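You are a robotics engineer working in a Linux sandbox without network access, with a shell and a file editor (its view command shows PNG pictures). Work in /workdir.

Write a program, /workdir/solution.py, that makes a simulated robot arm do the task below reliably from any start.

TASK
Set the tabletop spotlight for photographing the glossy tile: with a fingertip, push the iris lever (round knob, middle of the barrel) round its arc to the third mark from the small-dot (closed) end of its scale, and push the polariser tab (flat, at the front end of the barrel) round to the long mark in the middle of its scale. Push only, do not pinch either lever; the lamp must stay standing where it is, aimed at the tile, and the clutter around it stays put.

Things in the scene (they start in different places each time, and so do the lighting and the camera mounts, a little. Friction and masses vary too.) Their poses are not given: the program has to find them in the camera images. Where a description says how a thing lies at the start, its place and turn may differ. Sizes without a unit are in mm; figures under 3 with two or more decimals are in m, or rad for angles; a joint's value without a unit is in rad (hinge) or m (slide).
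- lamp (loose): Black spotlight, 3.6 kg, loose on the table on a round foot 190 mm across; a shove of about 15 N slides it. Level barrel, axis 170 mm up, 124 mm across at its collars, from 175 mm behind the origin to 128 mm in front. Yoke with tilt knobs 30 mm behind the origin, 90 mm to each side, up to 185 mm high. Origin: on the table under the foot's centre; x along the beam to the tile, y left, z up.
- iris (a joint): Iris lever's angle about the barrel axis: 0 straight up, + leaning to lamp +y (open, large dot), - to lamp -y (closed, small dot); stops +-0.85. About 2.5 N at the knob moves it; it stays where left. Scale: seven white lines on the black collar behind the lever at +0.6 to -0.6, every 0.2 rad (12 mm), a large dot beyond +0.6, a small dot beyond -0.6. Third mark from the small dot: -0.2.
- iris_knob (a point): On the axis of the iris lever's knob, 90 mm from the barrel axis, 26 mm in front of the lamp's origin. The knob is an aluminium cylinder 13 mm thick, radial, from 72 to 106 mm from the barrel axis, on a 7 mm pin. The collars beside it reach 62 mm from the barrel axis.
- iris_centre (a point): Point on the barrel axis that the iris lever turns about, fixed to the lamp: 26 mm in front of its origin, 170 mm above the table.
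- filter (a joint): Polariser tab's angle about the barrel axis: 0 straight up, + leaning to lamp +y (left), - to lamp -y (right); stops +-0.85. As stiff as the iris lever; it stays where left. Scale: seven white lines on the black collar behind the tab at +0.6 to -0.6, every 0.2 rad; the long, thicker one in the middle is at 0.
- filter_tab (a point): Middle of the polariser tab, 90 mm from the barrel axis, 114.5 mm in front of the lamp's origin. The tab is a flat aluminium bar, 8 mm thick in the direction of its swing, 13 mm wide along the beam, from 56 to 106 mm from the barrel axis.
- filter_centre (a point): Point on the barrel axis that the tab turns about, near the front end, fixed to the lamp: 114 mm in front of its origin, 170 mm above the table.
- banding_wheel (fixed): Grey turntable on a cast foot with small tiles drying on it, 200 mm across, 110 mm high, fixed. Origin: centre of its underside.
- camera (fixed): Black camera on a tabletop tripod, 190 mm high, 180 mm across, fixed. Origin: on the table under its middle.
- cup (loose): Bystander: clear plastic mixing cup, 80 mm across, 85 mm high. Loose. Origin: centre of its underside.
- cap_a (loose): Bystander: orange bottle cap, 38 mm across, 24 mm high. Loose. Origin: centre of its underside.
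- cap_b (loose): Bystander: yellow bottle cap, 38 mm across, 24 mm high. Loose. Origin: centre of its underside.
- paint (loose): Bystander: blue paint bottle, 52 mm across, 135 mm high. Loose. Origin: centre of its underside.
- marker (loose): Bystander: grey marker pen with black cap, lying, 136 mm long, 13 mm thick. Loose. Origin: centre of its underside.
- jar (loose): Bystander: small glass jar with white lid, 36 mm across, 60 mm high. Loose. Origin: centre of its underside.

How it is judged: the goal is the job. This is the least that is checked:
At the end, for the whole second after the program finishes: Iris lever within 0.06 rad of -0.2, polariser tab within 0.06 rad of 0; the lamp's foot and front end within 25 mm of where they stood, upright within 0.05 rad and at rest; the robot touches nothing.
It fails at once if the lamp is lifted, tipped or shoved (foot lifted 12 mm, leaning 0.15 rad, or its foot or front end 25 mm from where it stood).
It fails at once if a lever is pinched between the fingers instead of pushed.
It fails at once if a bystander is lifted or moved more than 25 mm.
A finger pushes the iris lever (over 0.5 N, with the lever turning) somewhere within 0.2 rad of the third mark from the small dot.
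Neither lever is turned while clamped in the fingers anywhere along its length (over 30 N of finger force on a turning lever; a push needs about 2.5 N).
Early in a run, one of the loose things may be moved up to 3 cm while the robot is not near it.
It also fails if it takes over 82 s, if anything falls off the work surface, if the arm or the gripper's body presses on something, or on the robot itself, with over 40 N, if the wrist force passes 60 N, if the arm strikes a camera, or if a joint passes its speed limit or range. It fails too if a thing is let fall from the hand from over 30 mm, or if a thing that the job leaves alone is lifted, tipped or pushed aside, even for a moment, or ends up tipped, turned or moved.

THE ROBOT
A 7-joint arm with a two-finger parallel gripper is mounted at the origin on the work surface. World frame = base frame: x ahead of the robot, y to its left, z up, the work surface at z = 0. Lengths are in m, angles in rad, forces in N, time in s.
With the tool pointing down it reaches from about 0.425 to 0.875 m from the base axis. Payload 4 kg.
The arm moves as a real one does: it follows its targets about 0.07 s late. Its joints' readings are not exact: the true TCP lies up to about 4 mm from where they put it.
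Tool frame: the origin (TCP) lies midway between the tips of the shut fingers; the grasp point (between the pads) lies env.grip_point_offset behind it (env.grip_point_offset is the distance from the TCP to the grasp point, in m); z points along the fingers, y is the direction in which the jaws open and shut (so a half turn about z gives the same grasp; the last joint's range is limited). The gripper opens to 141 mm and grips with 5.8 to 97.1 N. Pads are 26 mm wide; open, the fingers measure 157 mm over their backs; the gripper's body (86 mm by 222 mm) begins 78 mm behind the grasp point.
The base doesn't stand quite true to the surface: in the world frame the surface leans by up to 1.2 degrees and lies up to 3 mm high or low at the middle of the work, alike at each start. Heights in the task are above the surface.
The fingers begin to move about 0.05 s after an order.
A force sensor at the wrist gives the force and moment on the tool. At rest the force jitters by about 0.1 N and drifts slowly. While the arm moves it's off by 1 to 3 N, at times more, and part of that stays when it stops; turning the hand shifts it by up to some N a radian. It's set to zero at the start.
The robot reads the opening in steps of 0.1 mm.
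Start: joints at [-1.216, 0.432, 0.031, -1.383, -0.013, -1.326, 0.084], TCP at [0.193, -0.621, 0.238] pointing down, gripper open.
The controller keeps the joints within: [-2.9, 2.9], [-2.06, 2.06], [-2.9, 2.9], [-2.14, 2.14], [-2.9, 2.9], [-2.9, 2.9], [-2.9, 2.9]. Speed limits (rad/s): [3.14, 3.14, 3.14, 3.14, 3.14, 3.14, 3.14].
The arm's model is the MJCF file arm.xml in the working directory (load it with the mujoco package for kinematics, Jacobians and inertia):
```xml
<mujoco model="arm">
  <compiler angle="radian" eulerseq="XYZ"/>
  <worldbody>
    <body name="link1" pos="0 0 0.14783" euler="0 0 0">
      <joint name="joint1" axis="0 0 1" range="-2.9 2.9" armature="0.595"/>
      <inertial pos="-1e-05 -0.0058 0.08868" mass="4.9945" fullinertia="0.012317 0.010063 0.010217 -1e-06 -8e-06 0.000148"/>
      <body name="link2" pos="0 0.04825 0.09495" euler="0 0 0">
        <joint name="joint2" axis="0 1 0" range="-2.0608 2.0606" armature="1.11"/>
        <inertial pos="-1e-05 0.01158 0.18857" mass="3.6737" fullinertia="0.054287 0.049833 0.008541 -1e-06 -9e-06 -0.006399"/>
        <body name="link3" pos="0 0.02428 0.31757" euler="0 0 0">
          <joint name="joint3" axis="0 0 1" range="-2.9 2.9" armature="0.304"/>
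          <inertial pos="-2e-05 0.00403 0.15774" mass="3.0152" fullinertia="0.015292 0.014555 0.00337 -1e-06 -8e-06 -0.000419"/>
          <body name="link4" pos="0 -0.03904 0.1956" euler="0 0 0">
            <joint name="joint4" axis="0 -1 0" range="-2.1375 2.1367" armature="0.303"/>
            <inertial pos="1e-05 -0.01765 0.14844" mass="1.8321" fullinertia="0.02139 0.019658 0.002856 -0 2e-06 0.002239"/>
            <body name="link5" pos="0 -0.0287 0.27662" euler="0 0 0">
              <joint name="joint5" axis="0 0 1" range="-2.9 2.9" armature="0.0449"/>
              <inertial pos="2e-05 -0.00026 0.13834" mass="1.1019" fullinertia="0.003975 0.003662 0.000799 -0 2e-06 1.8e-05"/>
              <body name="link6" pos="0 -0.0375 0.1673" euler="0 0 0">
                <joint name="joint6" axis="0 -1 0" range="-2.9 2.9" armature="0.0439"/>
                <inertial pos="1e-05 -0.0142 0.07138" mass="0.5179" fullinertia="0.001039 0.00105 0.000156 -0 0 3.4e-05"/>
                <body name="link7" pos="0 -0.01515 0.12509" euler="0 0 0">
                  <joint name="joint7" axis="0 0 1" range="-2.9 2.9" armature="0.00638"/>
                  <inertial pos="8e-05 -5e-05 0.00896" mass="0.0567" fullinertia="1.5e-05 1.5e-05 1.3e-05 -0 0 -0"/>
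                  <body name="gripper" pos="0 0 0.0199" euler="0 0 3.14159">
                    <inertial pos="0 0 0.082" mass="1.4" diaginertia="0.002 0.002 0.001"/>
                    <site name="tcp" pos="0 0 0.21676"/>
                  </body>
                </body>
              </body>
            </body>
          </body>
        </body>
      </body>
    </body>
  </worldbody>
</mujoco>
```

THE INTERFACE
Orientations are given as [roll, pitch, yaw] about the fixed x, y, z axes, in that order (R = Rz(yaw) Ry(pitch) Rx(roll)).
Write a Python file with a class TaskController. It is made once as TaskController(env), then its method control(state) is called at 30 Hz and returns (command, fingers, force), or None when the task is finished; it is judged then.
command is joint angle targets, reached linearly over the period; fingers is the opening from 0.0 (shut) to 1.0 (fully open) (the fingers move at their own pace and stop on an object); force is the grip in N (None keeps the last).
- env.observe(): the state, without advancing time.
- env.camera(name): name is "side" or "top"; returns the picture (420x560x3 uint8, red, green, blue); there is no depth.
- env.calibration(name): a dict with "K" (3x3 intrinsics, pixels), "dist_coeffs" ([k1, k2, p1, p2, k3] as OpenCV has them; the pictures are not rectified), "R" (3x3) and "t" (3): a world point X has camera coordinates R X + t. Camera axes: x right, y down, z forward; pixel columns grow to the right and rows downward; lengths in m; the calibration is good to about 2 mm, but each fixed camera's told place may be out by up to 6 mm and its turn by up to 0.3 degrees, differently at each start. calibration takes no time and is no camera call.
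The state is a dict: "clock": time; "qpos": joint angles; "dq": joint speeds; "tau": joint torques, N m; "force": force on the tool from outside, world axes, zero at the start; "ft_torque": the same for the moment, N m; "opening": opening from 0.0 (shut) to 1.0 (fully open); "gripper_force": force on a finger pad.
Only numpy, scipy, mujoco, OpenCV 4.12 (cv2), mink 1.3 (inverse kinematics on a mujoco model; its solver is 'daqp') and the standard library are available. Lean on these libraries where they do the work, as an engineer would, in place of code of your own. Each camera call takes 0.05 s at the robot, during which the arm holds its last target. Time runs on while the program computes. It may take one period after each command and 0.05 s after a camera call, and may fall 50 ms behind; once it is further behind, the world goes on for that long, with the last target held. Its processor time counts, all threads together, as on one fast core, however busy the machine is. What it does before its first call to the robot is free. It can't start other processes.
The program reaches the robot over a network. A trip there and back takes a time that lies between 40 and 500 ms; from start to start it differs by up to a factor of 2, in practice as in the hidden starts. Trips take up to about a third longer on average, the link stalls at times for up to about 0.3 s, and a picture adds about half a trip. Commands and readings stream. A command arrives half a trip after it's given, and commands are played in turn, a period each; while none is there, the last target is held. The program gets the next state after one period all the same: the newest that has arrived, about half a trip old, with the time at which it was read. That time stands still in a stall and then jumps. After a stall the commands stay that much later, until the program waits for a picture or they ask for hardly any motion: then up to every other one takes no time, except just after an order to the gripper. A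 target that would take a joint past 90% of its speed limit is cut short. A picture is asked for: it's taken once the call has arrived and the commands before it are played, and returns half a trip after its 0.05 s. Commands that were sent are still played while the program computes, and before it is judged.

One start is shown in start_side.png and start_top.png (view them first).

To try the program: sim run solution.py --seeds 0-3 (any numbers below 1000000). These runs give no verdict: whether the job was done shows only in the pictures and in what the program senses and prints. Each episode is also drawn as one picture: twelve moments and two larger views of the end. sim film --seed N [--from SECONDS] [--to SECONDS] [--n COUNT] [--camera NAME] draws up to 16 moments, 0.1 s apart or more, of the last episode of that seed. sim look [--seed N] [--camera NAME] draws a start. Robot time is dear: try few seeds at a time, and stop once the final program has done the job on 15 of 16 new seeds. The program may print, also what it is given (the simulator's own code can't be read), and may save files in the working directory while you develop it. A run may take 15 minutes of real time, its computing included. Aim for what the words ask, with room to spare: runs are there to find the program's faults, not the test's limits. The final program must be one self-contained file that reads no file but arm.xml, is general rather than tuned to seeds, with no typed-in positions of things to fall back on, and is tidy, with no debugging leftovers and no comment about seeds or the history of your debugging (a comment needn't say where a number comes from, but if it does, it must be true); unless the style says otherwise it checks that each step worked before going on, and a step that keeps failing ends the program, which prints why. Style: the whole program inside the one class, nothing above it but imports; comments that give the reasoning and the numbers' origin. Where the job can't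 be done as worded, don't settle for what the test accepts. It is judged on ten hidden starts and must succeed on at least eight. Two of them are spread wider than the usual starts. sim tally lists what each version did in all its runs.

View /workdir/start_side.png

View /workdir/start_top.png

```bash
cd /workdir; ls -la; sim --help; sim run --help; sim look --help; sim film --help; nproc; python -V
```

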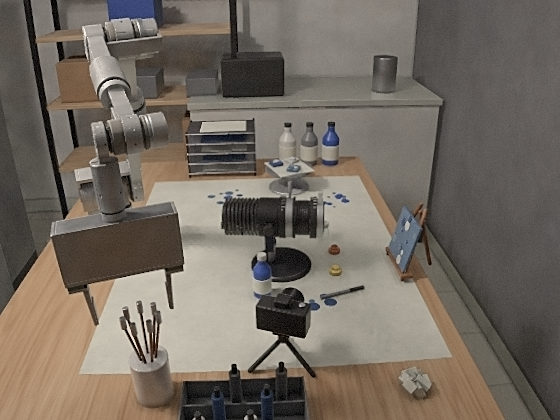

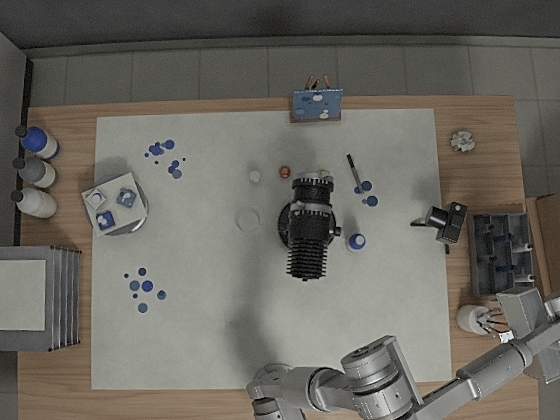

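```text
total 712
drwxr-xr-x  3 agent agent   4096 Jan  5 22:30 .
drwxr-xr-x 23 root  root    4096 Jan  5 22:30 ..
-rw-r--r--  1 agent agent   2415 Jan  1  1970 arm.xml
drwxr-xr-x  2 agent agent   4096 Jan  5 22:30 pics
-rw-r--r--  1 agent agent 359344 Jan  1  1970 start_side.png
-rw-r--r--  1 agent agent 349651 Jan  1  1970 start_top.png
usage: sim [-h] {run,look,film,tally} ...

positional arguments:
  {run,look,film,tally}

options:
  -h, --help            show this help message and exit
usage: sim run [-h] [--seeds SEEDS] [--film] program

positional arguments:
  program

options:
  -h, --help     show this help message and exit
  --seeds SEEDS
  --film
usage: sim look [-h] [--seed SEED] [--camera CAMERA]

options:
  -h, --help       show this help message and exit
  --seed SEED
  --camera CAMERA
usage: sim film [-h] [--seed SEED] [--from START] [--to STOP] [--n N]
                [--camera CAMERA]

options:
  -h, --help       show this help message and exit
  --seed SEED
  --from START
  --to STOP
  --n N
  --camera CAMERA
4
Python 3.13.15
```

```bash
cd /workdir; python -c "
import cv2,numpy as np
a=cv2.imread('start_side.png')[170:290,210:350];b=cv2.imread('start_top.png')[165:285,260:360]
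cv2.imwrite('z.png',cv2.resize(np.hstack([a,b]),None,fx=7,fy=7,interpolation=cv2.INTER_CUBIC))"; sim look --seed 1; sim look --seed 2 --camera top; ls pics; sim tally; pip list 2>/dev/null
```

View /workdir/z.png

```text
picture: /workdir/pics/look_1.png
picture: /workdir/pics/look_2.png
look_1.png
look_2.png
no runs yet
```

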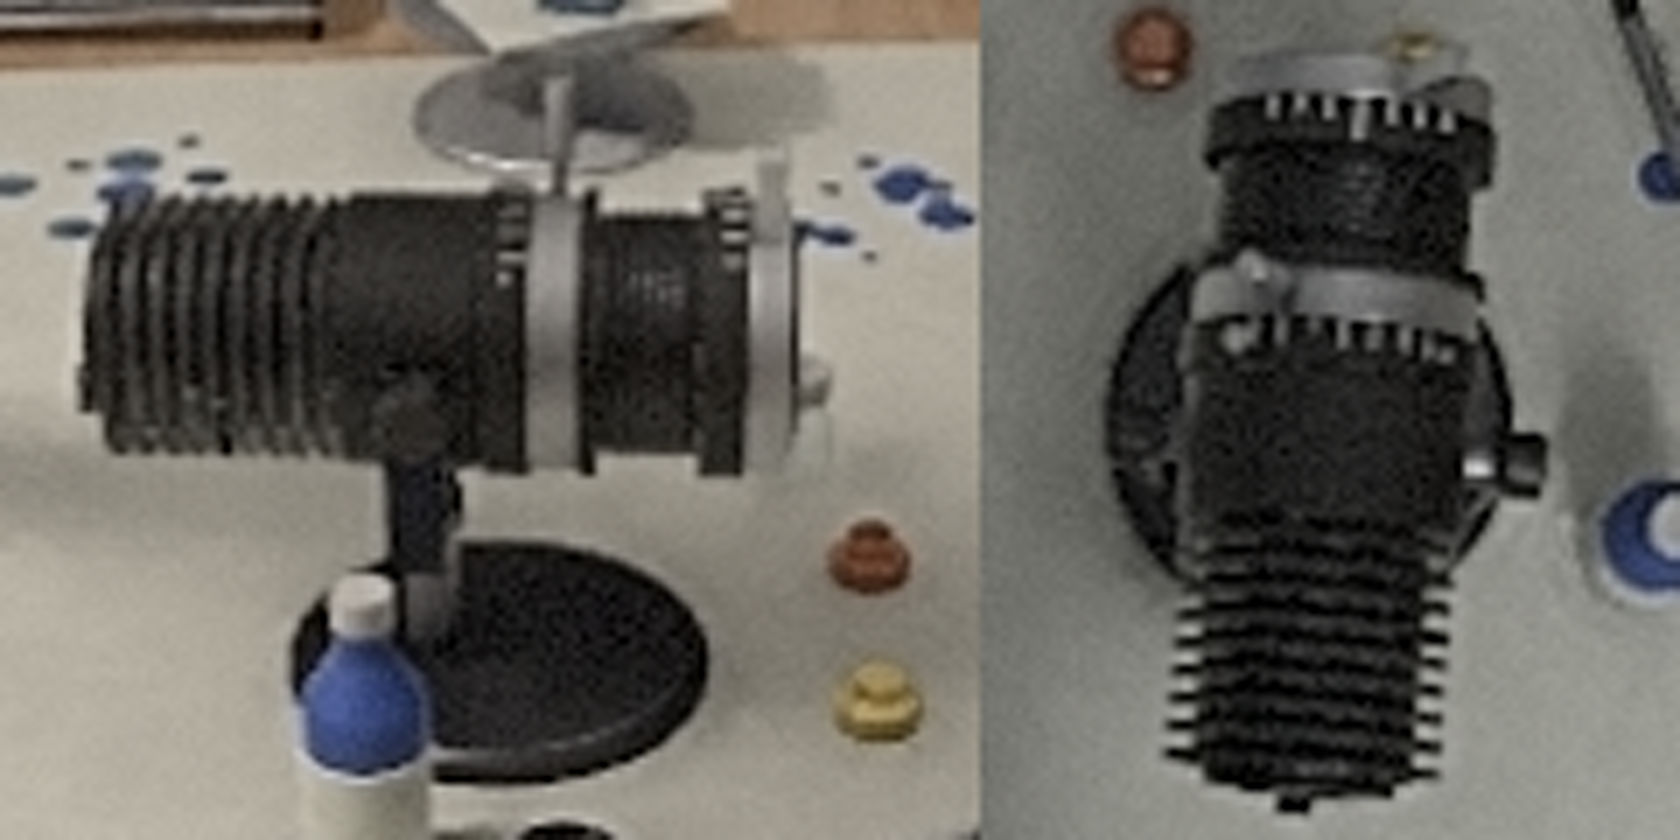

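```bash
cd /workdir; mkdir -p data; cat > grab.py <<'E'
import numpy as np, pickle, os, time
class TaskController:
    def __init__(s, env):
        s.env=env
    def control(s, st):
        e=s.env; d={'st':st}
        for c in ('top','side'):
            d[c]=np.array([e.camera(c) for _ in range(4)]); d['cal_'+c]=e.calibration(c)
        n='data/g_%d.pkl'%time.time_ns()
        pickle.dump(d,open(n,'wb')); print(n, st['clock'], e.observe()['clock'], e.grip_point_offset)
        for c in ('top','side'):
            k=d['cal_'+c]; print(c, np.round(-np.array(k['R']).T@k['t'],3), np.round(k['K'],1).tolist(), np.round(k['dist_coeffs'],3))
        return None
E
time sim run grab.py --seeds 0-7; python -c "
import cv2;print(cv2.imread('pics/look_1.png').shape,cv2.imread('pics/look_2.png').shape)"
```

View /workdir/pics/look_1.png

```text
seed 0: ran (2.98 s)
  peaks (forces smoothed over 0.04 s; joint_speed as a share of its limit): {'wrist_N': 0.72, 'joint_speed': 0.0}
  printed:
    data/g_1799188270552688605.pkl 0.0 1.625 0.0115
    top [0.355 0.01  1.54 ] [[490.6, 0.0, 279.0], [0.0, 490.6, 211.2], [0.0, 0.0, 1.0]] [-0.125  0.     0.     0.     0.   ]
    side [ 0.43  -1.396  0.86 ] [[496.4, 0.0, 279.9], [0.0, 496.4, 206.8], [0.0, 0.0, 1.0]] [-0.146  0.     0.     0.     0.   ]
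seed 1: ran (2.56 s)
  peaks (forces smoothed over 0.04 s; joint_speed as a share of its limit): {'wrist_N': 0.72, 'joint_speed': 0.0}
  printed:
    data/g_1799188269146731587.pkl 0.0 1.225 0.0115
    top [0.338 0.021 1.561] [[490.6, 0.0, 279.0], [0.0, 490.6, 211.2], [0.0, 0.0, 1.0]] [-0.125  0.     0.     0.     0.   ]
    side [ 0.43  -1.382  0.874] [[496.4, 0.0, 279.9], [0.0, 496.4, 206.8], [0.0, 0.0, 1.0]] [-0.146  0.     0.     0.     0.   ]
seed 2: ran (3.08 s)
  peaks (forces smoothed over 0.04 s; joint_speed as a share of its limit): {'wrist_N': 0.72, 'joint_speed': 0.0}
  printed:
    data/g_1799188269636850143.pkl 0.0 1.7333 0.0115
    top [0.35  0.038 1.566] [[490.6, 0.0, 279.0], [0.0, 490.6, 211.2], [0.0, 0.0, 1.0]] [-0.125  0.     0.     0.     0.   ]
    side [ 0.427 -1.377  0.896] [[496.4, 0.0, 279.9], [0.0, 496.4, 206.8], [0.0, 0.0, 1.0]] [-0.146  0.     0.     0.     0.   ]
seed 3: ran (2.48 s)
  peaks (forces smoothed over 0.04 s; joint_speed as a share of its limit): {'wrist_N': 0.72, 'joint_speed': 0.0}
  printed:
    data/g_1799188270593696111.pkl 0.0 1.15 0.0115
    top [0.363 0.022 1.567] [[490.6, 0.0, 279.0], [0.0, 490.6, 211.2], [0.0, 0.0, 1.0]] [-0.125  0.     0.     0.     0.   ]
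    side [ 0.41  -1.372  0.86 ] [[496.4, 0.0, 279.9], [0.0, 496.4, 206.8], [0.0, 0.0, 1.0]] [-0.146  0.     0.     0.     0.   ]
seed 4: ran (2.56 s)
  peaks (forces smoothed over 0.04 s; joint_speed as a share of its limit): {'wrist_N': 0.72, 'joint_speed': 0.0}
  printed:
    data/g_1799188275718799124.pkl 0.0 1.225 0.0115
    top [0.339 0.008 1.564] [[490.6, 0.0, 279.0], [0.0, 490.6, 211.2], [0.0, 0.0, 1.0]] [-0.125  0.     0.     0.     0.   ]
    side [ 0.446 -1.409  0.889] [[496.4, 0.0, 279.9], [0.0, 496.4, 206.8], [0.0, 0.0, 1.0]] [-0.146  0.     0.     0.     0.   ]
seed 5: ran (2.72 s)
  peaks (forces smoothed over 0.04 s; joint_speed as a share of its limit): {'wrist_N': 0.72, 'joint_speed': 0.0}
  printed:
    data/g_1799188276933423076.pkl 0.0 1.3833 0.0115
    top [0.348 0.033 1.551] [[490.6, 0.0, 279.0], [0.0, 490.6, 211.2], [0.0, 0.0, 1.0]] [-0.125  0.     0.     0.     0.   ]
    side [ 0.413 -1.385  0.88 ] [[496.4, 0.0, 279.9], [0.0, 496.4, 206.8], [0.0, 0.0, 1.0]] [-0.146  0.     0.     0.     0.   ]
seed 6: ran (2.63 s)
  peaks (forces smoothed over 0.04 s; joint_speed as a share of its limit): {'wrist_N': 0.72, 'joint_speed': 0.0}
  printed:
    data/g_1799188277272393916.pkl 0.0 1.3 0.0115
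    top [0.375 0.007 1.554] [[490.6, 0.0, 279.0], [0.0, 490.6, 211.2], [0.0, 0.0, 1.0]] [-0.125  0.     0.     0.     0.   ]
    side [ 0.431 -1.395  0.873] [[496.4, 0.0, 279.9], [0.0, 496.4, 206.8], [0.0, 0.0, 1.0]] [-0.146  0.     0.     0.     0.   ]
seed 7: ran (2.81 s)
  peaks (forces smoothed over 0.04 s; joint_speed as a share of its limit): {'wrist_N': 0.72, 'joint_speed': 0.0}
  printed:
    data/g_1799188276896978232.pkl 0.0 1.4583 0.0115
    top [0.335 0.012 1.545] [[490.6, 0.0, 279.0], [0.0, 490.6, 211.2], [0.0, 0.0, 1.0]] [-0.125  0.     0.     0.     0.   ]
    side [ 0.412 -1.4    0.88 ] [[496.4, 0.0, 279.9], [0.0, 496.4, 206.8], [0.0, 0.0, 1.0]] [-0.146  0.     0.     0.     0.   ]
8 run
(420, 560, 3) (420, 560, 3)

real	0m14.649s
user	0m0.025s
sys	0m0.009s
```

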